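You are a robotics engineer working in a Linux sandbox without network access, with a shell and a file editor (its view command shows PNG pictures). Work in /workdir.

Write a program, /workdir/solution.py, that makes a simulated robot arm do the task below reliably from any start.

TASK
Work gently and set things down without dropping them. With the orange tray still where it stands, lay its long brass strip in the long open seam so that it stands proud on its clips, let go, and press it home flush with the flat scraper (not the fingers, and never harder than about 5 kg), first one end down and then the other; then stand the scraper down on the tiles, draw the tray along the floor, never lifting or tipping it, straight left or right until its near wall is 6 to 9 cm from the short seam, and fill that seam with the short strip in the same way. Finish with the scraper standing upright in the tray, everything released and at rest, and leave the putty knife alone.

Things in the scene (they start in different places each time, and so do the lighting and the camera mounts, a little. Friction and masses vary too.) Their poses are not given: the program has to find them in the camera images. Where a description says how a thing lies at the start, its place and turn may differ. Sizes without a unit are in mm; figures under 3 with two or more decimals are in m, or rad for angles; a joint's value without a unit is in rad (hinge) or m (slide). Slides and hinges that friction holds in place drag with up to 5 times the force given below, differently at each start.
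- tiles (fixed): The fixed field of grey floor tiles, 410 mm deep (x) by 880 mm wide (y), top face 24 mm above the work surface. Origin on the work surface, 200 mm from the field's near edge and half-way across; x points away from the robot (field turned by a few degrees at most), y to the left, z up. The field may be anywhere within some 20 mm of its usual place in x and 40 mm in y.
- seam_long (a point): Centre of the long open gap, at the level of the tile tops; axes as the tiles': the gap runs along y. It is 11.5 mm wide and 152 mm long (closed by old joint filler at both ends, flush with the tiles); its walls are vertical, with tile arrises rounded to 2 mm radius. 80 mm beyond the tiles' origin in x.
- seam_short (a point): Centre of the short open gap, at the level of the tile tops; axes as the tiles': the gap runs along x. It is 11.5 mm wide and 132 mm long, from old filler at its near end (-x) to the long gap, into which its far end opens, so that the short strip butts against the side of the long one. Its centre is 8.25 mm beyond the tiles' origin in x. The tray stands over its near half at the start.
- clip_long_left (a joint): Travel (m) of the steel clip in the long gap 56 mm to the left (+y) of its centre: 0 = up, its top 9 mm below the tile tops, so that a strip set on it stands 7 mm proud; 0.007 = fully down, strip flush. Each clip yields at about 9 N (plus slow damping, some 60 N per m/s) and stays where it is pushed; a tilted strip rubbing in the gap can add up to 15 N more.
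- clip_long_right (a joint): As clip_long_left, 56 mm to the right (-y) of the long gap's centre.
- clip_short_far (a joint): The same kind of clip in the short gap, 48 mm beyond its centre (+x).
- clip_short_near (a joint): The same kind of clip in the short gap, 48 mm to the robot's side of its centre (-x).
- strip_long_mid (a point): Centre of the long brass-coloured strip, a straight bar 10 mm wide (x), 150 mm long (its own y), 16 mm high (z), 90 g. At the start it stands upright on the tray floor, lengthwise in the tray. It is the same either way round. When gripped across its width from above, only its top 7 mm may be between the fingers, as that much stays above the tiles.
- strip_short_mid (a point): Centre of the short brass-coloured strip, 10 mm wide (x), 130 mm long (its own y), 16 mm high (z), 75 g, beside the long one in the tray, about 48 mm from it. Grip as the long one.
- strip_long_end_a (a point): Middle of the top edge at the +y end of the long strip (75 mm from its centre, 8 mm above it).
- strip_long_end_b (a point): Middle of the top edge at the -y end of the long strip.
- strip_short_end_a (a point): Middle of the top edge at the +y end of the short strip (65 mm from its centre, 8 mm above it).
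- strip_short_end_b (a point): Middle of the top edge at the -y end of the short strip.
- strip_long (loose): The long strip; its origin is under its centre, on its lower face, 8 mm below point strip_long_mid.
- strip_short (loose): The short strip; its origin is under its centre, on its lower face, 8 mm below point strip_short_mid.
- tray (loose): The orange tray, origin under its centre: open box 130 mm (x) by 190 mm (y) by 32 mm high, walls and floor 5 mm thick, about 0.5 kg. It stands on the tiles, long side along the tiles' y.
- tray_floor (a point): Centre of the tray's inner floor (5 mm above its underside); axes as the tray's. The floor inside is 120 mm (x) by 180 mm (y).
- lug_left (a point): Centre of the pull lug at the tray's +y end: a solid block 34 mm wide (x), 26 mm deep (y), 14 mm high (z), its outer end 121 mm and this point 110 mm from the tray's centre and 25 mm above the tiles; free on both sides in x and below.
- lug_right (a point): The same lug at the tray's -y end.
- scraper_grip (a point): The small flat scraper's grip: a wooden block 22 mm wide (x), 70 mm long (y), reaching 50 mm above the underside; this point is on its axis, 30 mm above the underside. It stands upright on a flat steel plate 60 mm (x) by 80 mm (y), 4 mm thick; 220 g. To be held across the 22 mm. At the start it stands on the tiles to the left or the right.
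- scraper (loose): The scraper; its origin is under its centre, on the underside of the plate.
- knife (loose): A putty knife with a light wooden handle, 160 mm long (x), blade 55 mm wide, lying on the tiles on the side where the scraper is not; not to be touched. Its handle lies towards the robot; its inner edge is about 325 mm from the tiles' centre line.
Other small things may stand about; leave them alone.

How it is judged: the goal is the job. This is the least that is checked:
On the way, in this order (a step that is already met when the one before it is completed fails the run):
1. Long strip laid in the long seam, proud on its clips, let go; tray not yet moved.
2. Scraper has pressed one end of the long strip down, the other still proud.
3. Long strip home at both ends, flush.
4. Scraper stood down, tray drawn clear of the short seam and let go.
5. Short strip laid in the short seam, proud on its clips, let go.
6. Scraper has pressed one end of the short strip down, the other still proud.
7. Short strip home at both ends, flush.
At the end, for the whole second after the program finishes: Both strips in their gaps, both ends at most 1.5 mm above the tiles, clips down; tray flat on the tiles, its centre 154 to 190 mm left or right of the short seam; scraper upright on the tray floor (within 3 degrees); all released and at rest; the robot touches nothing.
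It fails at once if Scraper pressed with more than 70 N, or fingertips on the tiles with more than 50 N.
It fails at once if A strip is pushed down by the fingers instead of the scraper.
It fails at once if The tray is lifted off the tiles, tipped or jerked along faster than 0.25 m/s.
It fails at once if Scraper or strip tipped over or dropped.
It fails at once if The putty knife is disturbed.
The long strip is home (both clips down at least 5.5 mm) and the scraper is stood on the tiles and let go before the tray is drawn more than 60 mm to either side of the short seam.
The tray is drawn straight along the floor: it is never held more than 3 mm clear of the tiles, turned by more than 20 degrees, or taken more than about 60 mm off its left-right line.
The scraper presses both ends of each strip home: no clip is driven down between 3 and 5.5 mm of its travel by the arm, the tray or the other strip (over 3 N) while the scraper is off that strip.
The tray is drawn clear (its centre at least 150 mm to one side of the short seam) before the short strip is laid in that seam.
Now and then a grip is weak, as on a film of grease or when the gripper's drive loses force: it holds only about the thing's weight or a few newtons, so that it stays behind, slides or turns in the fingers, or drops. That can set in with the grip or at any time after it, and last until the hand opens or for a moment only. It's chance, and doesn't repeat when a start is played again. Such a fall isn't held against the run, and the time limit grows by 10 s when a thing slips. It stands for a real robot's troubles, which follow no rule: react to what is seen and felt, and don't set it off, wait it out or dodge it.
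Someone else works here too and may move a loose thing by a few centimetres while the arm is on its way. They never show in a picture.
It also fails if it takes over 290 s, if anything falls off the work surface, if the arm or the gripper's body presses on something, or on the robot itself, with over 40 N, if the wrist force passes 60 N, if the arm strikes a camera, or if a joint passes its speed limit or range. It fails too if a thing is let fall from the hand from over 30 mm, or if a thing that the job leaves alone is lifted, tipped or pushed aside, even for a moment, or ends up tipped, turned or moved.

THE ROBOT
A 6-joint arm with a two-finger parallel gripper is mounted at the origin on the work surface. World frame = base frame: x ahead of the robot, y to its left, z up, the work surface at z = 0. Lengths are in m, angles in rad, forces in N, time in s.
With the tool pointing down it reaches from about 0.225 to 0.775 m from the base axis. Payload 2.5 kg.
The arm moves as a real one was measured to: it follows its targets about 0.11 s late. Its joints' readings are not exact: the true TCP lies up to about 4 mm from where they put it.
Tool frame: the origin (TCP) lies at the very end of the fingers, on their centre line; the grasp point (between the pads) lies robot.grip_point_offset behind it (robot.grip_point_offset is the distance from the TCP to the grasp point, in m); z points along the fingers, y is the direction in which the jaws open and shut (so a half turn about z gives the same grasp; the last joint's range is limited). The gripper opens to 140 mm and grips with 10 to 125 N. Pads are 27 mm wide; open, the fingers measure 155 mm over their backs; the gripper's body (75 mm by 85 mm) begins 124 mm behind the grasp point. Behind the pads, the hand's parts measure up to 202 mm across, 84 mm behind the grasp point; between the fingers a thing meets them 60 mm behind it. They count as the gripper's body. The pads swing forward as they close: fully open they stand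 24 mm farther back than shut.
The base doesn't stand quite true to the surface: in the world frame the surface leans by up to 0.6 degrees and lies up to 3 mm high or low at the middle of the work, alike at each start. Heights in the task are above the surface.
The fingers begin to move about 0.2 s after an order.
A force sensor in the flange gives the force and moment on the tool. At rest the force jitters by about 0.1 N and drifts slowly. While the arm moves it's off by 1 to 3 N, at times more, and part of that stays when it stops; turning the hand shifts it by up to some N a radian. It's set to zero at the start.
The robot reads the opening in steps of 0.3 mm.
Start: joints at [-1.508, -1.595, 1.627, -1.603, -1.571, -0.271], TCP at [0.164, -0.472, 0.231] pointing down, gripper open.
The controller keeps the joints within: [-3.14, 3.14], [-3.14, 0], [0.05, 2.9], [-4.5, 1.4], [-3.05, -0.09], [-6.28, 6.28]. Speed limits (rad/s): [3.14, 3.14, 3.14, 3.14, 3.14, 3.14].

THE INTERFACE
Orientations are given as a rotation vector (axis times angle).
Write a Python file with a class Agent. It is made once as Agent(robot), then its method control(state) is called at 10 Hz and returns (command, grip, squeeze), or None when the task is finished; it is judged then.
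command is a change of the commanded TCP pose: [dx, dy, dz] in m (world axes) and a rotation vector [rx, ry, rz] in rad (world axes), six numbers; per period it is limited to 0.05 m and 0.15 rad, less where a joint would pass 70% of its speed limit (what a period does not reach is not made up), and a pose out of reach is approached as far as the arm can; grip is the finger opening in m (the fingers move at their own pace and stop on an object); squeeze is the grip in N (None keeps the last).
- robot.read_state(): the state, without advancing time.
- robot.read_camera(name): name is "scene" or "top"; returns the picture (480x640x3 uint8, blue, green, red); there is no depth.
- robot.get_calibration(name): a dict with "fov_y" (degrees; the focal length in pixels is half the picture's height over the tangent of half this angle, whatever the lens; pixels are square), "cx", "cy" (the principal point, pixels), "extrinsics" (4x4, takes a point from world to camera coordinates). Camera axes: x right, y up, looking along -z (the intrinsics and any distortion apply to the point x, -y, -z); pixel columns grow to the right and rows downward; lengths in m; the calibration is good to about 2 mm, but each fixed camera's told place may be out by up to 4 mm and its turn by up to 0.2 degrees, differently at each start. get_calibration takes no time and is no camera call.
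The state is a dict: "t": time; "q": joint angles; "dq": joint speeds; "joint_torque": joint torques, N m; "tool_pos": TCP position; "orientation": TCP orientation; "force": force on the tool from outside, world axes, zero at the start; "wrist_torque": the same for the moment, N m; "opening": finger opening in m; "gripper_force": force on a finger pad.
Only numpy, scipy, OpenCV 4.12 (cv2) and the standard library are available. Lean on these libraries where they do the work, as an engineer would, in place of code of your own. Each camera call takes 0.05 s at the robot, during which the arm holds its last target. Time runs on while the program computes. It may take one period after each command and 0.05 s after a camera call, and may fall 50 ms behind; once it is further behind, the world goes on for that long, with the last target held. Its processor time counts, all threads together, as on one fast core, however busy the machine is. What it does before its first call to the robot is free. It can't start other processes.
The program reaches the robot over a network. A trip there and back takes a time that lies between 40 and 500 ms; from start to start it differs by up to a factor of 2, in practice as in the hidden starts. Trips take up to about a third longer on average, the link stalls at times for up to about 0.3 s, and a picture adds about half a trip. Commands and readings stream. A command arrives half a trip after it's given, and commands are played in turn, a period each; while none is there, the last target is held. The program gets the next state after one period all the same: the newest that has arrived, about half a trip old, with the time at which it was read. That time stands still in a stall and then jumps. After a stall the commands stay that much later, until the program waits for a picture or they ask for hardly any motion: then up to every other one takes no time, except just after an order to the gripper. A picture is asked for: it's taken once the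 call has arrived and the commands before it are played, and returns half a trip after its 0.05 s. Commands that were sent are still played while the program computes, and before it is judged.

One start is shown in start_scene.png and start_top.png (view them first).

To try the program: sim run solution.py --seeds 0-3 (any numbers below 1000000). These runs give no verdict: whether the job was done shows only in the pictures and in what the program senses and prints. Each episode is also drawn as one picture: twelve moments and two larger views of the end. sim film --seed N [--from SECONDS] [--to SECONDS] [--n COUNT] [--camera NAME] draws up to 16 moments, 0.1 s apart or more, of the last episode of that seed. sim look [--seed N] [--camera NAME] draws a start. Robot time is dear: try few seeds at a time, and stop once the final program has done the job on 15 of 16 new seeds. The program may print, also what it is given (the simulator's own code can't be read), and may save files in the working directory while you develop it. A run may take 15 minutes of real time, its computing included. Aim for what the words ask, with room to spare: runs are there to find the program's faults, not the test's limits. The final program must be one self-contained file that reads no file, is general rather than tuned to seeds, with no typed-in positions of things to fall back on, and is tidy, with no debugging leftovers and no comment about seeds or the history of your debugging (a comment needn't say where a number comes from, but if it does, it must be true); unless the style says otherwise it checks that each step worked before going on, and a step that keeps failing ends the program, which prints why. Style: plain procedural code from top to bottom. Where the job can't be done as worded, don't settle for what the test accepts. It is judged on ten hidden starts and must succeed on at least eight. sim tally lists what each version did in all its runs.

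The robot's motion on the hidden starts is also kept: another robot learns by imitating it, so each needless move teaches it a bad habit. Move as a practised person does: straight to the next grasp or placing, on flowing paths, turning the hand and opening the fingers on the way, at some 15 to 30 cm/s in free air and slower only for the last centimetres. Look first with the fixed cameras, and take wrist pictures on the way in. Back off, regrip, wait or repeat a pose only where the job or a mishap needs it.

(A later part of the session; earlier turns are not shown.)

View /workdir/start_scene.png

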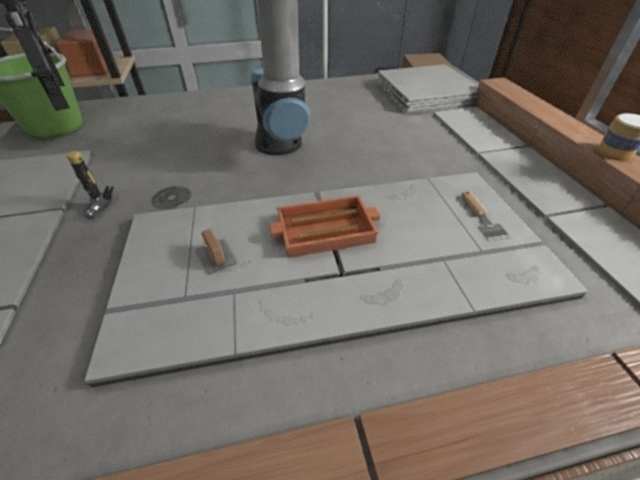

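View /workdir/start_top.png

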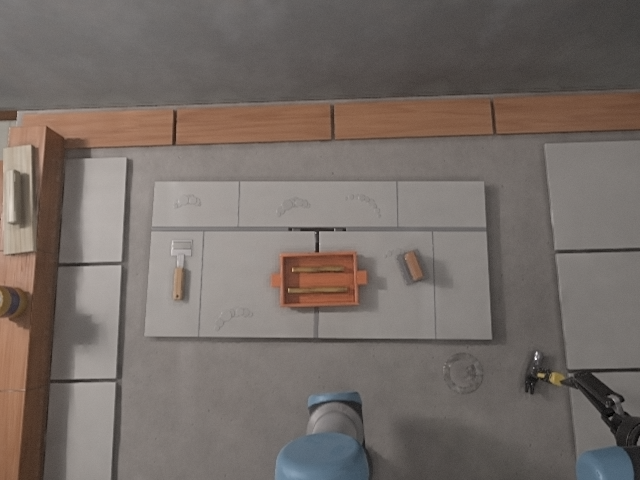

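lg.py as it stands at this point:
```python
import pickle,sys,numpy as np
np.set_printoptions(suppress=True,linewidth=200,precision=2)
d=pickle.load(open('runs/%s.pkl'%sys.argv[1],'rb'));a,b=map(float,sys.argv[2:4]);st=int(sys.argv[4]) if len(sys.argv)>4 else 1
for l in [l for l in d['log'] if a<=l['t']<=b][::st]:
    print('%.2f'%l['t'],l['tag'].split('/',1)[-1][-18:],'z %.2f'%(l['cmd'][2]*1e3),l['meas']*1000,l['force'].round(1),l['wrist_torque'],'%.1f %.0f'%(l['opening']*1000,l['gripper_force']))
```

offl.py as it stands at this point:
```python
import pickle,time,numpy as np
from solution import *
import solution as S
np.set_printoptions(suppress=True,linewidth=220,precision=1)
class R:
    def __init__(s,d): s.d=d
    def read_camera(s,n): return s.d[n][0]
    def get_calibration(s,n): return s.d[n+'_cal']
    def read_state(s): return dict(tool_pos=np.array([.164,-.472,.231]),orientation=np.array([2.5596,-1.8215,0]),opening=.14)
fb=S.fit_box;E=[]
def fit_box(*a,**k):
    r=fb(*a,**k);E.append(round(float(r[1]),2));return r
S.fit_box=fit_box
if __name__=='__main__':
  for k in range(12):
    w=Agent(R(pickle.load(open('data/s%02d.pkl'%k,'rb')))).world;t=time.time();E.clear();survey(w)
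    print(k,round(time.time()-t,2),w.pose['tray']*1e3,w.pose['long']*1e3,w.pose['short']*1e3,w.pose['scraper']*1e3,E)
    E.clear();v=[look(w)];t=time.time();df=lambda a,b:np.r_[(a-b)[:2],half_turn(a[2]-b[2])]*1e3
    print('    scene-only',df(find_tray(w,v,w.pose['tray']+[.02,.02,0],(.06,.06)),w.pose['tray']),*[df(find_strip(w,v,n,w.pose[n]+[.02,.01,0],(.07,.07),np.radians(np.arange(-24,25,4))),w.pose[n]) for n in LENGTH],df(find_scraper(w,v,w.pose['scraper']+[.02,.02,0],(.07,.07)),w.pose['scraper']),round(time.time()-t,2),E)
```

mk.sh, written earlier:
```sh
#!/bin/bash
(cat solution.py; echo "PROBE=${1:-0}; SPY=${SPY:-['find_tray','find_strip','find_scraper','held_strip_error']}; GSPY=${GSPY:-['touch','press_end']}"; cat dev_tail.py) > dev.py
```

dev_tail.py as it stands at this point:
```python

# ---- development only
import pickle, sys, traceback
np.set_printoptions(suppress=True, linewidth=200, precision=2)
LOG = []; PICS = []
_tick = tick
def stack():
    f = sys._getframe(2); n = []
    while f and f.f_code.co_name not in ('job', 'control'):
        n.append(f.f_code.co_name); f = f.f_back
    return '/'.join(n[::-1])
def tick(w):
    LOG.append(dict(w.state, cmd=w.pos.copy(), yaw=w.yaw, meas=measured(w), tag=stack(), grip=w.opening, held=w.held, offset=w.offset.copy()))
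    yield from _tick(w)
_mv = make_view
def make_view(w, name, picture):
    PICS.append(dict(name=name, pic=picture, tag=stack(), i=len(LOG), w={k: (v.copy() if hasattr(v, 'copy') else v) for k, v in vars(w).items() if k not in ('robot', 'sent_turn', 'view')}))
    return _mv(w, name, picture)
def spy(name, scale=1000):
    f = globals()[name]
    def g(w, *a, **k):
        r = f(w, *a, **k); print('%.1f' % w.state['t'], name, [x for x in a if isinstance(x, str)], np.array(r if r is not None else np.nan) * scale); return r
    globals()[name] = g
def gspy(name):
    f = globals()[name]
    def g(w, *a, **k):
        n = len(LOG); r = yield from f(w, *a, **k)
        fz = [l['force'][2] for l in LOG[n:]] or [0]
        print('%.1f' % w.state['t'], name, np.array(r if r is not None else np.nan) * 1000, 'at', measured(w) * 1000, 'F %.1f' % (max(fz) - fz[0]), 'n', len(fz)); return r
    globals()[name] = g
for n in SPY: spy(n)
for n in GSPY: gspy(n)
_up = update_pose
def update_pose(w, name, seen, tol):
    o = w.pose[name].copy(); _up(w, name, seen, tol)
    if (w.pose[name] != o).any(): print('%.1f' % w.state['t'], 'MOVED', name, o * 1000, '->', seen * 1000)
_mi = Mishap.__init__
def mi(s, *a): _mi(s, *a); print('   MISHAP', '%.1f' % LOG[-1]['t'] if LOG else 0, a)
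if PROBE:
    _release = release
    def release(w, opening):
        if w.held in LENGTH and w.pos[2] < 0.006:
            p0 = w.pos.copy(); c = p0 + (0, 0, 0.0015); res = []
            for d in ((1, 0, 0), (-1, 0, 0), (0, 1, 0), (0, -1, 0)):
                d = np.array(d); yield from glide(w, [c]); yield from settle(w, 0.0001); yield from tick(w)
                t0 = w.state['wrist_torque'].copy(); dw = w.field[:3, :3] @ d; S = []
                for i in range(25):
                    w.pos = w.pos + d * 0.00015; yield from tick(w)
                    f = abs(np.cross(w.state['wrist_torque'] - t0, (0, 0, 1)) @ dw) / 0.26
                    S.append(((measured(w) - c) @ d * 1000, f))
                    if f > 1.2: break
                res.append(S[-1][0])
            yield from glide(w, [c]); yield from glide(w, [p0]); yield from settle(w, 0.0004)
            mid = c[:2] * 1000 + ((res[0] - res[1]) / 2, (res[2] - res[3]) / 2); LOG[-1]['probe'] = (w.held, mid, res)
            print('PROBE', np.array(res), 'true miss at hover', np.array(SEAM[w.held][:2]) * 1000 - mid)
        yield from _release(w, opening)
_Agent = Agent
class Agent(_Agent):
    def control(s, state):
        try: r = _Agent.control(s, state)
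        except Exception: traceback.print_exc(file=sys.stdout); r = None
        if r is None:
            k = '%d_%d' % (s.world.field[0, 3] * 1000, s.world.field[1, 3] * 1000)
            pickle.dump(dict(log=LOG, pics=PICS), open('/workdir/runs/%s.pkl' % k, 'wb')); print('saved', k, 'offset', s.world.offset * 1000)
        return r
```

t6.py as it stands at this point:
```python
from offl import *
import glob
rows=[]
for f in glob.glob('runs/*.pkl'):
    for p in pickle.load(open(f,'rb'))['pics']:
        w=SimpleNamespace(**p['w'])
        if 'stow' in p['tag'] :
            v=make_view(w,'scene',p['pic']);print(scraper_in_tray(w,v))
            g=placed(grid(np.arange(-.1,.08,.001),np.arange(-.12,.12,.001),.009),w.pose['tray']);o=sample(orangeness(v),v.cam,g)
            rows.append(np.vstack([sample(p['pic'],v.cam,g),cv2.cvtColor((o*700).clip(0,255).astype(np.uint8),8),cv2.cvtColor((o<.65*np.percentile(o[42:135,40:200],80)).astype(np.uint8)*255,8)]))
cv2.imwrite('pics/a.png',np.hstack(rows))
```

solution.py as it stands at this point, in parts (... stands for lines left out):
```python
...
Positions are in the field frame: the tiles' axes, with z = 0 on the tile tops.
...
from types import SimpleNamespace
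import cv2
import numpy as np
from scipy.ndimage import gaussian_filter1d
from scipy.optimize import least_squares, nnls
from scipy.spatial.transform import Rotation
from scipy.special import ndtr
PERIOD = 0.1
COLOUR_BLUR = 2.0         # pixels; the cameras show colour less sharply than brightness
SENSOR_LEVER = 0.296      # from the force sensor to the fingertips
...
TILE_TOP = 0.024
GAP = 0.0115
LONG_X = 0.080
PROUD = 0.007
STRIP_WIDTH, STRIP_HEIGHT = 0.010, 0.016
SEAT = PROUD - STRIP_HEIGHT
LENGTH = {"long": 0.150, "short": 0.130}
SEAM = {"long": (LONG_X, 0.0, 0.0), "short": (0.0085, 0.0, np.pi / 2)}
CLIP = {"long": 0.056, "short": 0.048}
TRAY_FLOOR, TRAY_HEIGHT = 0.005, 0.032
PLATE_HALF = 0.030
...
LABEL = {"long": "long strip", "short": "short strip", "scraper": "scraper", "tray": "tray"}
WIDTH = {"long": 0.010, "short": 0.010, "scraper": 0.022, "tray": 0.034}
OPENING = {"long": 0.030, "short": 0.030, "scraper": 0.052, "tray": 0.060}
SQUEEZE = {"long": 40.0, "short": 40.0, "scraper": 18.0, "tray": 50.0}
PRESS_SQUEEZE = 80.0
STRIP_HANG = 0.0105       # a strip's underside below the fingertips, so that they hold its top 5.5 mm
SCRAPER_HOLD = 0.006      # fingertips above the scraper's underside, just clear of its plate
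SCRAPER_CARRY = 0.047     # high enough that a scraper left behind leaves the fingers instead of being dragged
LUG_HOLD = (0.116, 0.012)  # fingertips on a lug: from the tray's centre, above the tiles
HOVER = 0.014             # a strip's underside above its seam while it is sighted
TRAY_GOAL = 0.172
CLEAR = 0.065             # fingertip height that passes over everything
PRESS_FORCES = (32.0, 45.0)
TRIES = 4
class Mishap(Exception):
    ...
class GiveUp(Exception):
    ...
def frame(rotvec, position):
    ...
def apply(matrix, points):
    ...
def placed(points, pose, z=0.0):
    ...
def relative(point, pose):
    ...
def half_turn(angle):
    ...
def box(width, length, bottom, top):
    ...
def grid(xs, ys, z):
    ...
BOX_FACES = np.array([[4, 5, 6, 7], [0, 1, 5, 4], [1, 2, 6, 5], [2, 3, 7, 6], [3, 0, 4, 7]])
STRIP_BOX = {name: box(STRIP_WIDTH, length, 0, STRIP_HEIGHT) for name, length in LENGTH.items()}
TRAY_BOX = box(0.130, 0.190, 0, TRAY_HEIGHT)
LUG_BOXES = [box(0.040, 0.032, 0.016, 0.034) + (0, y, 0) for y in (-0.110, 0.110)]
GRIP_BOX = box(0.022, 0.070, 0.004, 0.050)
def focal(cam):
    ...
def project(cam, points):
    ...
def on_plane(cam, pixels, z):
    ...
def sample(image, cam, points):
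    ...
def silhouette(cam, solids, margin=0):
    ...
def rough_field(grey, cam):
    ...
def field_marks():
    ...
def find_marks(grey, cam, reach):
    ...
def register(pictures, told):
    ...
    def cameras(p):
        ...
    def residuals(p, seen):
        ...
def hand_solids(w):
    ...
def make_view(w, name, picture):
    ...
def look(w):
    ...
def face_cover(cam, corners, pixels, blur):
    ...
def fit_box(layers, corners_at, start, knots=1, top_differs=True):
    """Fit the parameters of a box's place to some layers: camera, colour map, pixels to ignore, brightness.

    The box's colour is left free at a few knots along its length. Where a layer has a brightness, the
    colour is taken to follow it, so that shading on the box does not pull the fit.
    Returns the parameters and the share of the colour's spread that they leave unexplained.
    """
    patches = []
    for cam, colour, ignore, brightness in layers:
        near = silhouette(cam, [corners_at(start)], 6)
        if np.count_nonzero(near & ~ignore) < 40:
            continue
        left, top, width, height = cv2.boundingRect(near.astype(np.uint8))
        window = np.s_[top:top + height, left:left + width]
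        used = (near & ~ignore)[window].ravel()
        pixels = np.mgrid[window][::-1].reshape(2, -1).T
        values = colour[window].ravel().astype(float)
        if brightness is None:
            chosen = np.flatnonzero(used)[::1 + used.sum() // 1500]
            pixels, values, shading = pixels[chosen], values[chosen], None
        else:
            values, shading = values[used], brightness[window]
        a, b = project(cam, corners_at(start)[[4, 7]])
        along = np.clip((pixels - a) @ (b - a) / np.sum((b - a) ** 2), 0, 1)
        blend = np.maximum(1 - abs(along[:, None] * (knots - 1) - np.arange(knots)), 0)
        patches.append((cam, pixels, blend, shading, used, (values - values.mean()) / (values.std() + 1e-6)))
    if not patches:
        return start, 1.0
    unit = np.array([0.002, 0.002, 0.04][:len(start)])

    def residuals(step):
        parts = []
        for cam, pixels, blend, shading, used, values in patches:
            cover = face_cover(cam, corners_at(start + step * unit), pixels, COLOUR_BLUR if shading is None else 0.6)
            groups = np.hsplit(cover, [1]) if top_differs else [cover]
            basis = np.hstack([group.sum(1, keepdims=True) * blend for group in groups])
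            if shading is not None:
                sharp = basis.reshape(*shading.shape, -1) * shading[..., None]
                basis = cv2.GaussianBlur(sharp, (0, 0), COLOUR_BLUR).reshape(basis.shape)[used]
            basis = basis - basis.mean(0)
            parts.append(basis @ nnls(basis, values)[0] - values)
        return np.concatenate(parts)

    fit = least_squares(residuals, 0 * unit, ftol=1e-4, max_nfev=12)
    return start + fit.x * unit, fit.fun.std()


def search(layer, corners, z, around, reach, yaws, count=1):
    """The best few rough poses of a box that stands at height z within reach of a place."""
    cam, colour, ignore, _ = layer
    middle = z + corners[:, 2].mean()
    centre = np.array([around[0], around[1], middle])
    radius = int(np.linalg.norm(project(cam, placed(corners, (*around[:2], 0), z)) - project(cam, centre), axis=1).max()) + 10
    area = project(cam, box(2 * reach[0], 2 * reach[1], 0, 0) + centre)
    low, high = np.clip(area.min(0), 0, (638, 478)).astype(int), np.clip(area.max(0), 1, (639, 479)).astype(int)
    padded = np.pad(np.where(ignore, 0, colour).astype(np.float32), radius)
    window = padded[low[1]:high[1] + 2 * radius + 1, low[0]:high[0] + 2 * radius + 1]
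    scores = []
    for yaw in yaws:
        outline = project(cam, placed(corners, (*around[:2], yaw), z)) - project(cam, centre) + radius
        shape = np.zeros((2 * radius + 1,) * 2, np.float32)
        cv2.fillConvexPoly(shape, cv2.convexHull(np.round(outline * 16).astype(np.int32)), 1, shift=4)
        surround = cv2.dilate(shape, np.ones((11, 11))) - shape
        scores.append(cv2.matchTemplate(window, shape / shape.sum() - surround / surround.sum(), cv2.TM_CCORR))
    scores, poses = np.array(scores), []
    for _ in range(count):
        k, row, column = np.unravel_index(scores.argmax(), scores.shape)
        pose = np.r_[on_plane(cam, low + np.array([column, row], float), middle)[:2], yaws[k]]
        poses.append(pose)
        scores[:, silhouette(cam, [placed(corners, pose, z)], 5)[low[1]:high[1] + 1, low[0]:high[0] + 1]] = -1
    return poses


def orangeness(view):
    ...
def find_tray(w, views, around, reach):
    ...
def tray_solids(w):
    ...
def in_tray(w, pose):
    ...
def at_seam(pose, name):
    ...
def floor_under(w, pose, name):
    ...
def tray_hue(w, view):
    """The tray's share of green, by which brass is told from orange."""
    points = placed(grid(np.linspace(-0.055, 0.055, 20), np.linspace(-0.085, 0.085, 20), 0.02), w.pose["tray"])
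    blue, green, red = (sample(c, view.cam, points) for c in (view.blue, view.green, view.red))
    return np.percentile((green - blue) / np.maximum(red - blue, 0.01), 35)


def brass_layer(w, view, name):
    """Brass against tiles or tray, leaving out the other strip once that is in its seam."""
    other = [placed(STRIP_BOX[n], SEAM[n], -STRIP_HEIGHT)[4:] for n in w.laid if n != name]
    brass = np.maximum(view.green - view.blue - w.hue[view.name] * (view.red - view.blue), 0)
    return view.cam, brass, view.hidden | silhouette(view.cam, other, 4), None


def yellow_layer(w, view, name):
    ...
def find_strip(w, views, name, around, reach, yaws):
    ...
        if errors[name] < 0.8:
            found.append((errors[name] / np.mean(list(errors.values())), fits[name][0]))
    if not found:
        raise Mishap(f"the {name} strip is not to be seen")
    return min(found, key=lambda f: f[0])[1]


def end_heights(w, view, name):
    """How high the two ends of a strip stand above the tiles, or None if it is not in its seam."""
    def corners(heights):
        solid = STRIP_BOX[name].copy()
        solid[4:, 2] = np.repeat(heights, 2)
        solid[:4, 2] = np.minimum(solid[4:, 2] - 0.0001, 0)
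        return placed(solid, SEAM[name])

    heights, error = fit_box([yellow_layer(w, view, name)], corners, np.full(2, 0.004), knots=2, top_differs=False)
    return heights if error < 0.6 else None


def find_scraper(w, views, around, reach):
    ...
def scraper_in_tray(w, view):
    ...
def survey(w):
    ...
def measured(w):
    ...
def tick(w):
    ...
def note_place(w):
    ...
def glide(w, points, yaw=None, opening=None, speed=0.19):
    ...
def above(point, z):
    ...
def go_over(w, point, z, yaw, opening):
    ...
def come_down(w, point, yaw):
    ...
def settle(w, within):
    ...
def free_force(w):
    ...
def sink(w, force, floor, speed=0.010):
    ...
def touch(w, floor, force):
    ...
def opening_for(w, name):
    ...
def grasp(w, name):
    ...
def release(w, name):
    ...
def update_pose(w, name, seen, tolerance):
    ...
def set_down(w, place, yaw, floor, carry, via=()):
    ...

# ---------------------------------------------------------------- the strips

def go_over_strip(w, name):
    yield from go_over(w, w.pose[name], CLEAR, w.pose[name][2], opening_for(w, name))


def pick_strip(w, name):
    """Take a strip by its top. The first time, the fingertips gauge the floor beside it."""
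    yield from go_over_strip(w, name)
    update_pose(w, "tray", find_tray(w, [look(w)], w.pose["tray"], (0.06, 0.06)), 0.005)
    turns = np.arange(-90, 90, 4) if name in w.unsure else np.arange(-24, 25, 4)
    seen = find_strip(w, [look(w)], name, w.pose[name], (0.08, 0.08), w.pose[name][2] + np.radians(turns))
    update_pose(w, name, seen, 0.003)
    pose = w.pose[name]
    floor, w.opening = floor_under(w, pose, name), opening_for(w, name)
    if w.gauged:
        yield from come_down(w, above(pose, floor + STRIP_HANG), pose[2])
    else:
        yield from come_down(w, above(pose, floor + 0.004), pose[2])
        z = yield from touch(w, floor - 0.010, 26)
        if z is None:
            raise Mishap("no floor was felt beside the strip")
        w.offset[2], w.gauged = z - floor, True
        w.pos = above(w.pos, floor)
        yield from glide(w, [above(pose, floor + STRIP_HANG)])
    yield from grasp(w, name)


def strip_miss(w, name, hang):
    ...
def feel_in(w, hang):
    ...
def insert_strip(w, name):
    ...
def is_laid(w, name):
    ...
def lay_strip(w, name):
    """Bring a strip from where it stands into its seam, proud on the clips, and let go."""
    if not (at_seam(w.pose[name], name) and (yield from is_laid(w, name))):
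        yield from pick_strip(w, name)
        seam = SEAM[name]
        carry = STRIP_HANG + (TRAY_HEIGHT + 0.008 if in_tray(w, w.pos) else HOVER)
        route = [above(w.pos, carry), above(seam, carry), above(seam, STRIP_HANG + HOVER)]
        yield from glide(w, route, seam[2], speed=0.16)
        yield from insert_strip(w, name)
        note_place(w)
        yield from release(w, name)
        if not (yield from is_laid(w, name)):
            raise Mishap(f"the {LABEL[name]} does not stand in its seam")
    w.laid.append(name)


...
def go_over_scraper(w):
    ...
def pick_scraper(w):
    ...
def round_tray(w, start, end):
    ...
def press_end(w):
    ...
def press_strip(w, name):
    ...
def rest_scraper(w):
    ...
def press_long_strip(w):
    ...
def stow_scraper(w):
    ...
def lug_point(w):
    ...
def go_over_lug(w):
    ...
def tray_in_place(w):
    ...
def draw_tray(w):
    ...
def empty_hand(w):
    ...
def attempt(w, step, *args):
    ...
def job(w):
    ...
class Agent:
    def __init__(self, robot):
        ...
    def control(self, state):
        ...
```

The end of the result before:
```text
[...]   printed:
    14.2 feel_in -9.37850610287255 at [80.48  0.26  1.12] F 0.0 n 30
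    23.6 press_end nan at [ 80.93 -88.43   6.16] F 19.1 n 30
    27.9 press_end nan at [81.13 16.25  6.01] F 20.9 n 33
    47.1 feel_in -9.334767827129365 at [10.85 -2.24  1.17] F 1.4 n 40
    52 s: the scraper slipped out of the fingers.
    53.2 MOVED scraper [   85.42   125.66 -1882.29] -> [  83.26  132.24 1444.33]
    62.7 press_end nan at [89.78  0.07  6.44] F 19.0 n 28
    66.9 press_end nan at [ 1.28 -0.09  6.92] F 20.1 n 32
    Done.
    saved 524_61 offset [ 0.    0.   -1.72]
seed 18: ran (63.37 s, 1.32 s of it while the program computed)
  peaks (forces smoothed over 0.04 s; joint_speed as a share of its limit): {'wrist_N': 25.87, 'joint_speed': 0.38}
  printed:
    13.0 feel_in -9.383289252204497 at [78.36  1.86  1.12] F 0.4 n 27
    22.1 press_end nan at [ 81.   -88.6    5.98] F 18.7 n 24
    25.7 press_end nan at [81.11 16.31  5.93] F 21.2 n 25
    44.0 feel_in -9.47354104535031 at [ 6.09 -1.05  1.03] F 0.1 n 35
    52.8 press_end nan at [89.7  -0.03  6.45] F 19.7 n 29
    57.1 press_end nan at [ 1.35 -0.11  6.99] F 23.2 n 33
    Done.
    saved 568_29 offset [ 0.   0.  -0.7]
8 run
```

```bash
cd /workdir; python3 lg.py 571_-20 18 19.5; echo; python3 lg.py 571_-20 22 23.5; echo; python3 lg.py 524_61 50.5 52.2; python3 - <<'E'
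d=open('dev_tail.py').read()
d=d.replace("    return _mv(w, name, picture)\n","    if hasattr(w, 'field'): pickle.dump(dict(log=LOG, pics=PICS), open('/workdir/runs/%d_%d.pkl' % (w.field[0, 3] * 1000, w.field[1, 3] * 1000), 'wb')) if EAGER else 0\n    return _mv(w, name, picture)\n").replace("LOG = []; PICS = []","LOG = []; PICS = []; EAGER = True")
open('dev_tail.py','w').write(d)
E
./mk.sh; sim run dev.py --seeds 12; ls -t runs | head -1; sim film --seed 12 --from 1 --to 5.5 --n 6
```

```text
18.01 pick_scraper/grasp z 6.00 [ -47.94 -353.62    6.  ] [-0.9  0.3 -0.2] [-0.02  0.01  0.  ] 40.0 0
18.10 pick_scraper/grasp z 6.00 [ -47.84 -353.75    6.19] [-0.2  0.1 -0.1] [0.01 0.07 0.  ] 21.7 18
18.22 /press_strip/glide z 9.58 [ -47.85 -353.72    6.16] [-0.6  0.2  1.2] [0.02 0.06 0.  ] 21.7 18
18.32 /press_strip/glide z 19.23 [ -47.87 -353.71    6.14] [-0.3  0.3  1.2] [0.03 0.08 0.01] 21.7 18
18.41 /press_strip/glide z 32.01 [ -47.91 -353.67    6.14] [ 0.1 -0.5 -0.6] [-0.09 -0.04  0.01] 21.7 8
18.50 /press_strip/glide z 44.02 [ -48.03 -353.55    7.68] [ 0.5  0.4 -1.6] [-0.07 -0.04  0.01] 21.7 7
18.61 /press_strip/glide z 51.61 [ -48.11 -353.5    14.57] [-0.5  0.5 -2.6] [0.01 0.07 0.02] 21.7 6
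18.72 /press_strip/glide z 53.00 [ -47.85 -353.29   26.52] [-0.9  0.3 -0.6] [-0.03  0.17  0.02] 21.7 4
18.81 /press_strip/glide z 53.00 [ -46.09 -351.12   37.67] [-0.8  0.4 -1. ] [-0.22  0.11  0.02] 21.7 7
18.91 /press_strip/glide z 53.00 [ -40.88 -343.98   47.32] [-0.5 -0.8 -1.4] [-0.27  0.13  0.01] 21.4 7
19.01 empty_hand/release z 53.00 [ -31.88 -331.31   51.89] [-2.  -0.6  0. ] [-0.12  0.09  0.01] 2.7 0
19.11 empty_hand/release z 53.00 [ -19.68 -313.91   52.91] [-0.9 -1.6 -0.8] [-0.1   0.08 -0.  ] 0.0 0
19.21 empty_hand/release z 53.00 [  -5.3  -293.4    53.01] [ 0.6  1.8 -1.5] [ 0.33 -0.21 -0.  ] 0.0 0
19.31 empty_hand/release z 53.00 [   1.69 -283.11   53.07] [-0.2  1.4 -1. ] [ 0.14 -0.06  0.  ] 0.0 0
19.42 empty_hand/release z 53.00 [   2.63 -281.65   53.01] [-0.   1.   0.2] [-0.02 -0.    0.  ] 11.9 0

22.08 pick_scraper/grasp z 6.00 [ -53.74 -347.6     6.14] [-0.8  0.6 -1. ] [-0.02  0.01  0.01] 51.9 0
22.18 pick_scraper/grasp z 6.00 [ -53.67 -347.69    5.99] [-0.7  0.7 -0.6] [-0.03  0.02  0.01] 40.0 0
22.29 pick_scraper/grasp z 6.00 [ -53.58 -347.78    6.15] [-0.7  0.5  2.8] [0.02 0.11 0.01] 21.7 18
22.38 /press_strip/glide z 9.57 [ -53.6  -347.77    6.12] [-0.3  0.4  1.4] [ 0.03  0.07 -0.  ] 21.7 18
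22.49 /press_strip/glide z 19.19 [ -53.61 -347.76    6.12] [-0.3  0.5  1.3] [0.07 0.1  0.  ] 21.7 18
22.59 /press_strip/glide z 31.94 [ -53.67 -347.68    6.24] [-0.1  0.3 -1.9] [0.02 0.   0.  ] 21.7 18
22.68 /press_strip/glide z 43.95 [ -53.83 -347.53    8.2 ] [ 0.8  0.7 -2.3] [-0.03  0.01  0.01] 21.7 18
22.78 /press_strip/glide z 51.57 [ -53.87 -347.51   15.21] [ 0.4  0.9 -3. ] [-0.01  0.05  0.02] 21.4 18
22.89 /press_strip/glide z 53.00 [ -53.52 -347.27   27.39] [-0.6  0.4 -2.5] [-0.1   0.11  0.03] 21.4 18
22.99 /press_strip/glide z 53.00 [ -51.16 -344.48   39.38] [-0.2  0.5 -2.2] [-0.22  0.16  0.02] 21.0 18
23.08 /press_strip/glide z 53.00 [ -45.73 -337.51   47.77] [-1.6  0.5 -1.3] [-0.22  0.18  0.01] 20.7 18
23.19 empty_hand/release z 53.00 [ -34.99 -323.63   52.21] [-1.3  0.7 -0.4] [-0.14  0.08  0.01] 0.7 0
23.28 empty_hand/release z 53.00 [ -22.95 -307.73   52.94] [-0.7 -0.1 -0.1] [-0.1   0.08  0.  ] 0.0 0
23.38 empty_hand/release z 53.00 [  -7.99 -287.94   53.02] [ 1.8  1.8 -0.1] [ 0.38 -0.26  0.  ] 0.0 0
23.49 empty_hand/release z 53.00 [  -1.44 -278.95   53.04] [-0.3  1.5  0.1] [ 0.09 -0.05 -0.  ] 0.0 0

50.58 pick_scraper/grasp z 6.00 [ 84.83 134.97   7.32] [ 2.2 -2.5  0.6] [ 0.09  0.11 -0.12] 51.9 0
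50.68 pick_scraper/grasp z 6.00 [ 84.89 134.98   6.08] [ 2.6 -2.3  1.2] [ 0.1   0.09 -0.1 ] 51.9 0
50.78 pick_scraper/grasp z 6.00 [ 84.97 135.     5.99] [ 2.2 -2.2  1. ] [ 0.11  0.1  -0.1 ] 35.9 0
50.88 pick_scraper/grasp z 6.00 [ 85.05 135.01   6.07] [ 2.4 -1.7  2.2] [ 0.08  0.13 -0.1 ] 21.7 18
50.98 press_strip/glide z 9.61 [ 85.05 135.01   6.07] [ 2.8 -1.7  1.7] [ 0.06  0.11 -0.1 ] 21.7 18
51.08 press_strip/glide z 19.34 [ 85.05 135.01   6.06] [ 2.6 -2.2  1.5] [ 0.07  0.1  -0.09] 21.7 18
51.18 press_strip/glide z 32.19 [ 84.9  134.98   6.23] [ 2.5 -1.7 -1.3] [ 0.08  0.07 -0.09] 21.7 18
51.28 press_strip/glide z 44.21 [ 84.71 134.95   9.03] [ 1.2 -1.6 -2. ] [ 0.05  0.07 -0.07] 21.7 18
51.38 press_strip/glide z 51.71 [ 84.73 134.92  16.15] [ 2.6 -0.9 -1.7] [ 0.01  0.1  -0.08] 21.4 18
51.48 press_strip/glide z 53.00 [ 84.88 134.83  28.67] [ 2.9 -1.  -0.4] [ 0.1   0.12 -0.1 ] 21.0 18
51.58 press_strip/glide z 53.00 [ 85.07 133.68  40.58] [ 2.3 -0.3 -0.7] [ 0.13  0.11 -0.1 ] 21.0 18
51.68 press_strip/glide z 53.00 [ 85.25 130.68  49.06] [ 2.1 -0.4 -0.7] [ 0.12  0.1  -0.07] 20.0 17
51.78 empty_hand/release z 53.00 [ 85.42 125.66  52.41] [ 1.1 -1.3  0.8] [ 0.07  0.09 -0.06] 0.0 0
51.88 empty_hand/release z 53.00 [ 85.49 118.83  52.96] [ 2.  -1.3  0. ] [ 0.09  0.08 -0.08] 0.0 0
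51.98 empty_hand/release z 53.00 [ 85.64 111.65  52.99] [ 2.8 -3.7  0.7] [-0.11  0.08 -0.08] 0.0 0
52.08 empty_hand/release z 53.00 [ 85.72 108.57  53.01] [ 1.4 -2.5  0.1] [ 0.04  0.07 -0.1 ] 0.0 0
52.19 empty_hand/release z 53.00 [ 85.71 108.24  53.  ] [ 1.9 -1.9  0.1] [ 0.07  0.08 -0.1 ] 18.3 0
seed 12: stopped at 5.55 s: the force at the wrist passed 60 N (5.55 s, 0.81 s of it while the program computed)
  peaks (forces smoothed over 0.04 s; joint_speed as a share of its limit): {'wrist_N': 65.37, 'joint_speed': 0.29}
  printed:
    4.3 MOVED long [-33.84  -7.65 -32.18] -> [  0.1   67.08 -71.72]
seed 12 drawn, picture: /workdir/pics/film_36_12.png
1 run
514_-30.pkl
picture: /workdir/pics/part_0_12.png
```

```bash
cd /workdir; cat > t7.py <<'E'
from offl import *
d=pickle.load(open('runs/514_-30.pkl','rb'));rows=[]
for p in d['pics'][1:3]:
    w=SimpleNamespace(**d['pics'][2]['w']);w.pos=p['w']['pos'];w.state=p['w']['state'];v=make_view(w,'scene',p['pic']);L=brass_layer(w,v,'long')
    print(w.pose,w.hue);E.clear();print(find_strip(w,[v],'long',w.pose['long'],(.08,.08),np.radians(np.arange(-24,25,4))),E)
    u,vv=project(v.cam,[-.06,0,0]).astype(int);s=np.s_[vv-60:vv+45,u-80:u+80]
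    b=cv2.cvtColor((L[1]*2000).clip(0,255).astype(np.uint8),8);b[L[2],0]=150
    rows.append(cv2.resize(np.hstack([p['pic'][s],b[s]]),None,fx=5,fy=5,interpolation=cv2.INTER_CUBIC))
cv2.imwrite('pics/a.png',np.vstack(rows))
E
python3 t7.py
```

View /workdir/pics/a.png

```text
{'tray': array([-0.1, -0. , -0. ]), 'long': array([-0., -0., -0.]), 'short': array([-0.1, -0. , -0. ]), 'scraper': array([0.1, 0.3, 0.6])} {'top': np.float32(0.33332935), 'scene': np.float32(0.31342036)}
[-0. -0. -0.] [0.51, 0.53, 0.45, 0.42]
{'tray': array([-0.1, -0. , -0. ]), 'long': array([-0., -0., -0.]), 'short': array([-0.1, -0. , -0. ]), 'scraper': array([0.1, 0.3, 0.6])} {'top': np.float32(0.33332935), 'scene': np.float32(0.31342036)}
[-0. -0. -0.] [0.52, 0.5, 0.43, 0.41]
```

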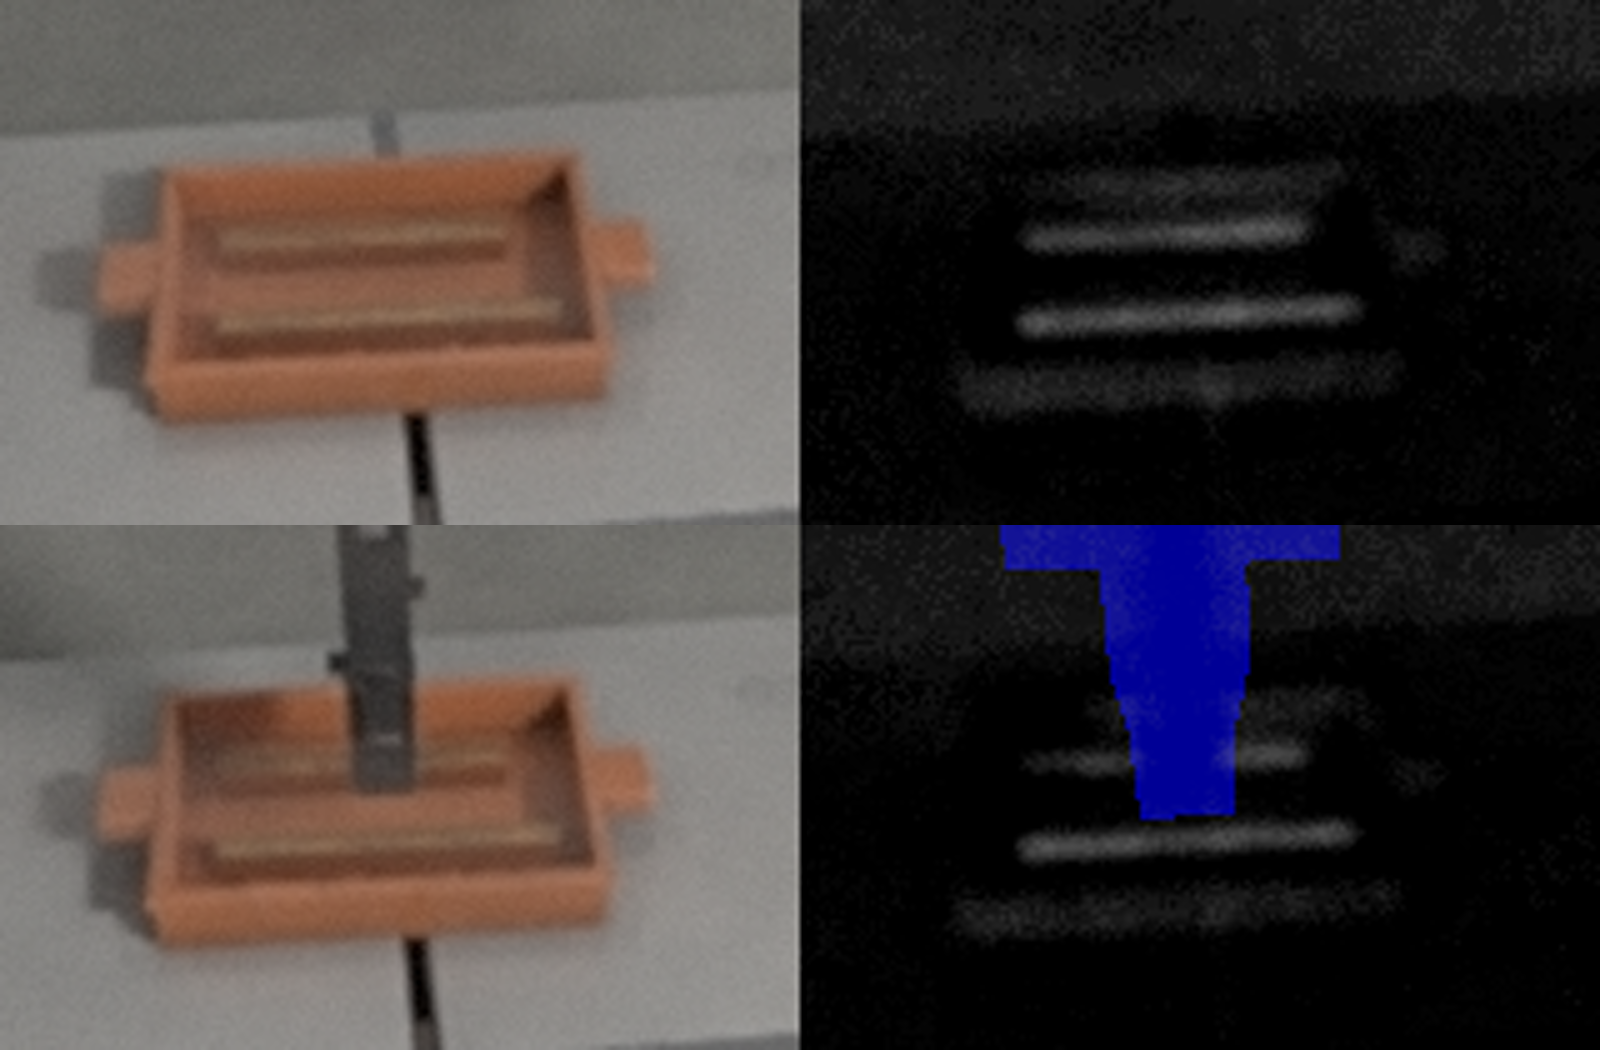

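```bash
cd /workdir; python3 - <<'E'
s=open('solution.py').read()
def rep(a,b):
    global s
    assert s.count(a)==1,(s.count(a),a); s=s.replace(a,b)
def between(a,b,new):
    global s
    i=s.index(a);j=s.index(b,i);s=s[:i]+new+s[j:]
rep("unit = np.array([0.002, 0.002, 0.04][:len(start)])","unit = np.array([0.002, 0.002, 0.04, 0.006][:len(start)])")
rep('''within reach of a place."""
    cam, colour''','''within reach of a place.

    Those that match less than half as well as the best are left out.
    """
    cam, colour''')
rep('''    scores, poses = np.array(scores), []
    for _ in range(count):
''','''    scores, poses = np.array(scores), []
    least = scores.max() / 2
    while not poses or (len(poses) < count and scores.max() > least):
''')
between("def brass_layer","def end_heights",'''def hidden_for_strip(w, view, name):
    """What the hand hides, and the other strip once that is in its seam."""
    other = [placed(STRIP_BOX[n], SEAM[n], -STRIP_HEIGHT)[4:] for n in w.laid if n != name]
    return view.hidden | silhouette(view.cam, other, 4)


def brass_layer(w, view, name):
    """Brass against the tiles or the inside of the tray."""
    brass = np.maximum(view.green - view.blue - w.hue[view.name] * (view.red - view.blue), 0)
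    mouth = placed(box(0.118, 0.178, TRAY_HEIGHT, TRAY_HEIGHT), w.pose["tray"])
    walls = silhouette(view.cam, tray_solids(w), 2) & ~silhouette(view.cam, [mouth])
    return view.cam, brass, hidden_for_strip(w, view, name) | walls, None


def yellow_layer(w, view, name):
    """The stronger contrast of brass against bare tiles."""
    ignore = hidden_for_strip(w, view, name) | silhouette(view.cam, tray_solids(w), 4)
    brightness = 0.30 * view.red + 0.59 * view.green + 0.11 * view.blue
    return view.cam, (view.red + view.green) / 2 - view.blue, ignore, brightness


def clear_of_walls(w, pose, name):
    """Whether a strip could stand at a pose: wholly in the tray or wholly outside it."""
    axis = placed(np.outer(np.linspace(-0.48, 0.48, 15), (0, LENGTH[name], 0)), pose)
    x, y = abs(np.array([relative(point, w.pose["tray"]) for point in axis])).T
    return ((x < 0.056) & (y < 0.092)).all() or ((x > 0.066) | (y > 0.095)).all()


def find_strip(w, views, name, around, reach, yaws):
    """The pose of a loose strip: the bar of brass that has the right length."""
    layers = [brass_layer(w, v, name) for v in views]
    rough = search(layers[0], STRIP_BOX[name][4:], TRAY_FLOOR, around, reach, yaws, 3)
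    found = []
    for pose in rough:
        z = floor_under(w, pose, name)
        beside = [placed(STRIP_BOX[name], other, TRAY_FLOOR) for other in rough if other is not pose]
        alone = [(cam, brass, ignore | silhouette(cam, beside, 3), None) for cam, brass, ignore, _ in layers]
        fit = np.r_[pose, 0.140]
        for _ in range(2):
            fit, error = fit_box(alone, lambda p: placed(box(STRIP_WIDTH, p[3], 0, STRIP_HEIGHT), p, z), fit, knots=3)
        if error < 0.6 and abs(fit[3] - LENGTH[name]) < 0.011 and clear_of_walls(w, fit, name):
            found.append((error + 30 * abs(fit[3] - LENGTH[name]), fit[:3]))
    if not found:
        raise Mishap(f"the {LABEL[name]} is not to be seen")
    return min(found, key=lambda f: f[0])[1]


''')
open('solution.py','w').write(s)
E
cat > t8.py <<'E'
from offl import *
import glob,solution as S
F=[]
def fit_box(*a,**k):
    r=fb(*a,**k)
    if len(r[0])==4:F.append((round(float(r[0][3])*1e3),round(float(r[1]),2)))
    return r
S.fit_box=fit_box
rng=np.random.default_rng(0)
for f in glob.glob('runs/*.pkl')+glob.glob('old3/*.pkl'):
    P=pickle.load(open(f,'rb'))['pics'];print(f,end=' ')
    w=SimpleNamespace(**P[2]['w']);w.pos=P[0]['w']['pos'];w.state=P[0]['w']['state'];vs=[make_view(w,p['name'],p['pic']) for p in P[:2]]
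    for n in LENGTH:
        F.clear()
        try: print('init',(find_strip(w,vs,n,w.pose['tray'],(.05,.04),w.pose['tray'][2]+np.radians(np.arange(-12,13,3)))-w.pose[n])*1e3,F[1::2],end=' ')
        except Mishap: print('FAIL',F)
    print()
    for i,p in enumerate(P):
        w=SimpleNamespace(**p['w'])
        if 'pick_strip' in p['tag'] or (p['tag'].endswith('draw_tray/look') and abs(w.pose['tray'][1])>.1):
            n='short' if w.laid else 'long';v=make_view(w,'scene',p['pic']);F.clear();t=time.time()
            try: r=(find_strip(w,[v],n,w.pose[n]+np.r_[rng.uniform(-.03,.03,2),0],(.08,.08),w.pose[n][2]+np.radians(np.arange(-24,25,4)))-w.pose[n])*1e3
            except Mishap: r='FAIL'
            print('     ',n,r,F[1::2],round(time.time()-t,2))
E
python3 t8.py
```

```text
runs/571_82.pkl init [ 0.2 -0.2 -1.8] [(146, 0.2), (128, 0.22)] init [ 0.3 -0.1 -2.2] [(146, 0.2), (128, 0.22)] 
      long [ 0.9 -1.8 -1.1] [(144, 0.24)] 0.05
      short [ 1.7 -2.4  3.6] [(126, 0.29)] 0.05
runs/524_61.pkl init [-0.   0.2  0.2] [(148, 0.17), (129, 0.15)] init [0.1 0.2 1.2] [(129, 0.15), (148, 0.17)] 
      long [ 0.4 -0.7  9. ] [(147, 0.17)] 0.05
      short [ 1.3 -0.3 -4.6] [(127, 0.2)] 0.04
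runs/571_-20.pkl init [-0.1 -0.3 -1.2] [(148, 0.14), (128, 0.15)] init [0.2 0.1 0.2] [(127, 0.2), (148, 0.14)] 
      long [ 0.3 -1.1 -6.9] [(145, 0.13)] 0.05
      short [ -0.1   1.3 -19.9] [(125, 0.25)] 0.04
runs/514_-30.pkl init [0.  0.  0.2] [(148, 0.19), (127, 0.35)] init [-0.   0.5 -0.4] [(148, 0.19), (127, 0.35)] 
      long [-0.  -0.1  2.3] [(143, 0.23)] 0.04
runs/517_-53.pkl init [-0.1  0.   0.8] [(149, 0.14), (127, 0.15)] init [ 0.3  0.2 -0.1] [(149, 0.14), (127, 0.15)] 
      long [0.6 0.4 5.2] [(147, 0.22)] 0.05
      short [ 1.1  0.5 10.6] [(121, 0.22)] 0.05
runs/568_29.pkl init [-0.1 -0.2 -0.2] [(147, 0.17), (127, 0.2)] init [ 0.2 -0.2 -3.5] [(147, 0.16), (127, 0.2)] 
      long [-0.4 -0.1 -2.8] [(144, 0.28)] 0.06
      short [  1.   -1.1 -17.7] [(125, 0.35)] 0.04
runs/590_13.pkl init [-0.1  0.1 -0.2] [(149, 0.12), (129, 0.11)] init [ 0.2  0.  -0.5] [(149, 0.12), (128, 0.13)] 
      long [ 0.4  0.3 -3.1] [(148, 0.13)] 0.06
      short [  2.6  -0.2 -20.6] [(127, 0.12)] 0.06
runs/551_28.pkl init [ 0.7 -0.2  1.5] [(147, 0.17), (128, 0.19)] init [ 0.1 -0.1 -0.4] [(146, 0.17), (128, 0.19)] 
      long [ 1.2 -0.6 -5.8] [(144, 0.21)] 0.05
      short [ 0.7 -2.2  8.3] [(123, 0.33)] 0.05
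old3/585_-21.pkl init [-0.  -0.3  0.9] [(147, 0.18), (127, 0.15)] init [-0.  -0.5 -0.6] [(127, 0.15), (147, 0.18)] 
      long [ 0.4 -1.3 -2.9] [(143, 0.23), (126, 0.19)] 0.09
      short [  1.9  -2.  -11.9] [(126, 0.17)] 0.05
old3/513_-59.pkl init [-1.8 -1.9 13.3] [(145, 0.15), (128, 0.13)] init [-0.  -0.5 -4.3] [(128, 0.13), (145, 0.15)] 
      long [-1.6 -2.6  6.9] [(128, 0.11), (145, 0.14)] 0.07
      long [ 1.6 -1.2 -8.2] [(148, 0.1)] 0.06
      short [ 0.4  0.4 -6.1] [(126, 0.13)] 0.05
      short [ 1.4 -0.7 76.1] [(128, 0.13)] 0.05
old3/579_33.pkl init [-0.  -0.7 -0. ] [(147, 0.2), (129, 0.24)] init [0.  0.5 2.4] [(129, 0.25), (147, 0.2)] 
      long [ 0.  -1.4 -1.6] [(148, 0.21)] 0.05
      short [ 0.6 -0.1  3.4] [(127, 0.27)] 0.04
old3/510_-86.pkl init [ 0.2 -0.5  0.5] [(149, 0.26), (129, 0.23)] init [-0.5 -0.3  2.3] [(129, 0.23), (149, 0.25)] 
      long [ 0.6 -1.8  2.5] [(147, 0.33)] 0.05
      short FAIL [(119, 0.32)] 0.08
old3/567_26.pkl init [0.  0.1 2.2] [(127, 0.17), (147, 0.25)] init [ 0.  -0.  -0.6] [(127, 0.17), (147, 0.24)] 
      long [-0.1 -1.4  6.5] [(146, 0.31), (131, 0.24)] 0.07
      long [ 3.4 -1.  -4.2] [(149, 0.12)] 0.07
      short [ 0.5 -0.2  9.9] [(124, 0.26)] 0.06
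old3/551_28.pkl init [ 0.8 -0.6 -6. ] [(147, 0.17), (128, 0.19)] init [-0.  -0.4  0.4] [(146, 0.17), (128, 0.19)] 
      long [  1.2  -0.9 -12.5] [(144, 0.2)] 0.05
      long [ 2.3 -1.4  5.3] [(146, 0.2)] 0.05
      long [  3.3  -0.7 -10.6] [(147, 0.18)] 0.07
      long [ 3.5 -0.7 -7.8] [(147, 0.18)] 0.08
```

```bash
cd /workdir; python3 - <<'E'
s=open('solution.py').read()
def rep(a,b):
    global s
    assert s.count(a)==1,(s.count(a),a); s=s.replace(a,b)
rep('''        if error < 0.6 and abs(fit[3] - LENGTH[name]) < 0.011 and clear_of_walls(w, fit, name):
            found.append((error + 30 * abs(fit[3] - LENGTH[name]), fit[:3]))
''','''        if error < 0.6 and shortest < fit[3] < longest and clear_of_walls(w, fit, name):
            found.append((error + 30 * abs(fit[3] - LENGTH[name]), fit[:3]))
''')
rep('''    found = []
    for pose in rough:''','''    shortest, longest = (0.136, 0.170) if name == "long" else (0.100, 0.142)
    found = []
    for pose in rough:''')
rep('''        yield from insert_strip(w, name)
''','''        yield from insert_strip(w, name)
        if name == "long":
            # The seam has shown by how much the arm and the cameras disagree in x.
            w.offset[0] += w.pos[0] - LONG_X
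            w.pos = np.r_[LONG_X, w.pos[1:]]
''')
open('solution.py','w').write(s)
E
python3 t8.py | grep -c FAIL; mkdir -p old4; mv runs/* old4/; ./mk.sh; sim run dev.py --seeds 12,19-27 | grep -v drawn | grep -v press_end
```

```text
0
seed 12: ran (64.1 s, 1.43 s of it while the program computed)
  peaks (forces smoothed over 0.04 s; joint_speed as a share of its limit): {'wrist_N': 24.82, 'joint_speed': 0.54}
  printed:
    12.8 feel_in -9.654946412237766 at [79.07 -0.    0.85] F 2.7 n 31
    35.4 MOVED short [-86.43 168.49 -30.8 ] -> [-83.43 168.68 -34.21]
    43.9 feel_in -9.432725696467582 at [11.73 -0.91  1.07] F 1.6 n 40
    Done.
    saved 514_-30 offset [-0.81  0.   -0.44]
seed 19: stopped at 17.80 s: the force at the wrist passed 60 N (17.8 s, 0.92 s of it while the program computed)
  peaks (forces smoothed over 0.04 s; joint_speed as a share of its limit): {'wrist_N': 60.2, 'joint_speed': 0.3}
  printed:
    13.3 feel_in -9.114112067947783 at [79.59 -0.19  1.39] F 0.4 n 27
    16.4 MOVED scraper [  -77.5   -355.7  -1509.89] -> [  -32.37  -339.71 -1510.2 ]
    18 s: no firm grip on the scraper (the fingers are 52 mm apart).
seed 20: ran (62.43 s, 1.61 s of it while the program computed)
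  peaks (forces smoothed over 0.04 s; joint_speed as a share of its limit): {'wrist_N': 25.06, 'joint_speed': 0.38}
  printed:
    13.6 feel_in -9.701404157359983 at [79.16 -0.28  0.8 ] F 0.3 n 26
    44.2 feel_in -8.94466467976473 at [12.18  2.96  1.56] F 0.5 n 31
    Done.
    saved 583_42 offset [-0.83  0.   -3.51]
seed 21: ran (71.78 s, 1.6 s of it while the program computed)
  peaks (forces smoothed over 0.04 s; joint_speed as a share of its limit): {'wrist_N': 25.28, 'joint_speed': 0.49}
  printed:
    20.4 feel_in 3.585121502668048 at [75.57  0.91 14.09] F 23.5 n 91
    24.1 feel_in -8.353235761591765 at [77.71  0.73  5.73] F 0.2 n 24
    53.1 feel_in -8.283763277574344 at [10.69 -0.9   2.22] F 1.1 n 29
    Done.
    saved 540_-64 offset [-2.36  0.   -5.03]
seed 22: ran (61.83 s, 1.62 s of it while the program computed)
  peaks (forces smoothed over 0.04 s; joint_speed as a share of its limit): {'wrist_N': 25.17, 'joint_speed': 0.48}
  printed:
    13.4 feel_in -9.048514655670514 at [82.76 -0.04  1.45] F 0.3 n 22
    44.3 feel_in -9.34426963329706 at [ 9.15 -0.8   1.16] F 0.8 n 29
    Done.
    saved 588_29 offset [ 2.92  0.   -3.14]
seed 23: ran (62.71 s, 1.46 s of it while the program computed)
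  peaks (forces smoothed over 0.04 s; joint_speed as a share of its limit): {'wrist_N': 25.69, 'joint_speed': 0.54}
  printed:
    13.8 feel_in -9.136947748202173 at [80.91 -0.89  1.36] F 0.7 n 28
    43.9 feel_in -9.262135695028396 at [9.57 0.07 1.24] F 1.2 n 32
    Done.
    saved 581_74 offset [ 0.83  0.   -2.93]
seed 24: ran (67.42 s, 1.52 s of it while the program computed)
  peaks (forces smoothed over 0.04 s; joint_speed as a share of its limit): {'wrist_N': 24.67, 'joint_speed': 0.38}
  printed:
    13.7 feel_in -9.246083777709648 at [81.84  0.62  1.25] F 0.0 n 31
    46.7 feel_in -9.027949837468709 at [12.7  -3.06  1.47] F 1.1 n 40
    48.7 MOVED scraper [   85.   -135.  -1570.8] -> [   78.92  -130.64 -1555.93]
    Done.
    saved 527_-15 offset [ 1.86  0.   -1.04]
seed 25: ran (61.37 s, 1.32 s of it while the program computed)
  peaks (forces smoothed over 0.04 s; joint_speed as a share of its limit): {'wrist_N': 25.6, 'joint_speed': 0.53}
  printed:
    12.2 feel_in -9.416164076746766 at [81.92  0.01  1.08] F 0.1 n 25
    42.6 feel_in -8.81674352090709 at [8.8  1.86 1.68] F 0.0 n 30
    Done.
    saved 582_0 offset [1.97 0.   0.03]
seed 26: ran (65.82 s, 1.69 s of it while the program computed)
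  peaks (forces smoothed over 0.04 s; joint_speed as a share of its limit): {'wrist_N': 25.59, 'joint_speed': 0.49}
  printed:
    12.4 feel_in -9.164122795202918 at [80.38  1.64  1.34] F 0.4 n 27
    37 s: the short strip slipped out of the fingers.
    38.6 MOVED short [ -75.05  174.03 3025.54] -> [ -74.79  174.1  3107.76]
    46.1 feel_in -8.838402869399422 at [12.47 -2.23  1.66] F 0.5 n 30
    Done.
    saved 570_-77 offset [ 0.24  0.   -1.04]
seed 27: ran (68.99 s, 1.57 s of it while the program computed)
  peaks (forces smoothed over 0.04 s; joint_speed as a share of its limit): {'wrist_N': 25.43, 'joint_speed': 0.56}
  printed:
    14.7 feel_in -9.338015879592227 at [77.47 -0.18  1.16] F 0.0 n 33
    47.9 feel_in -8.799907551773698 at [8.77 0.18 1.7 ] F 0.3 n 38
    Done.
    saved 518_79 offset [-2.56  0.   -2.1 ]
10 run
```

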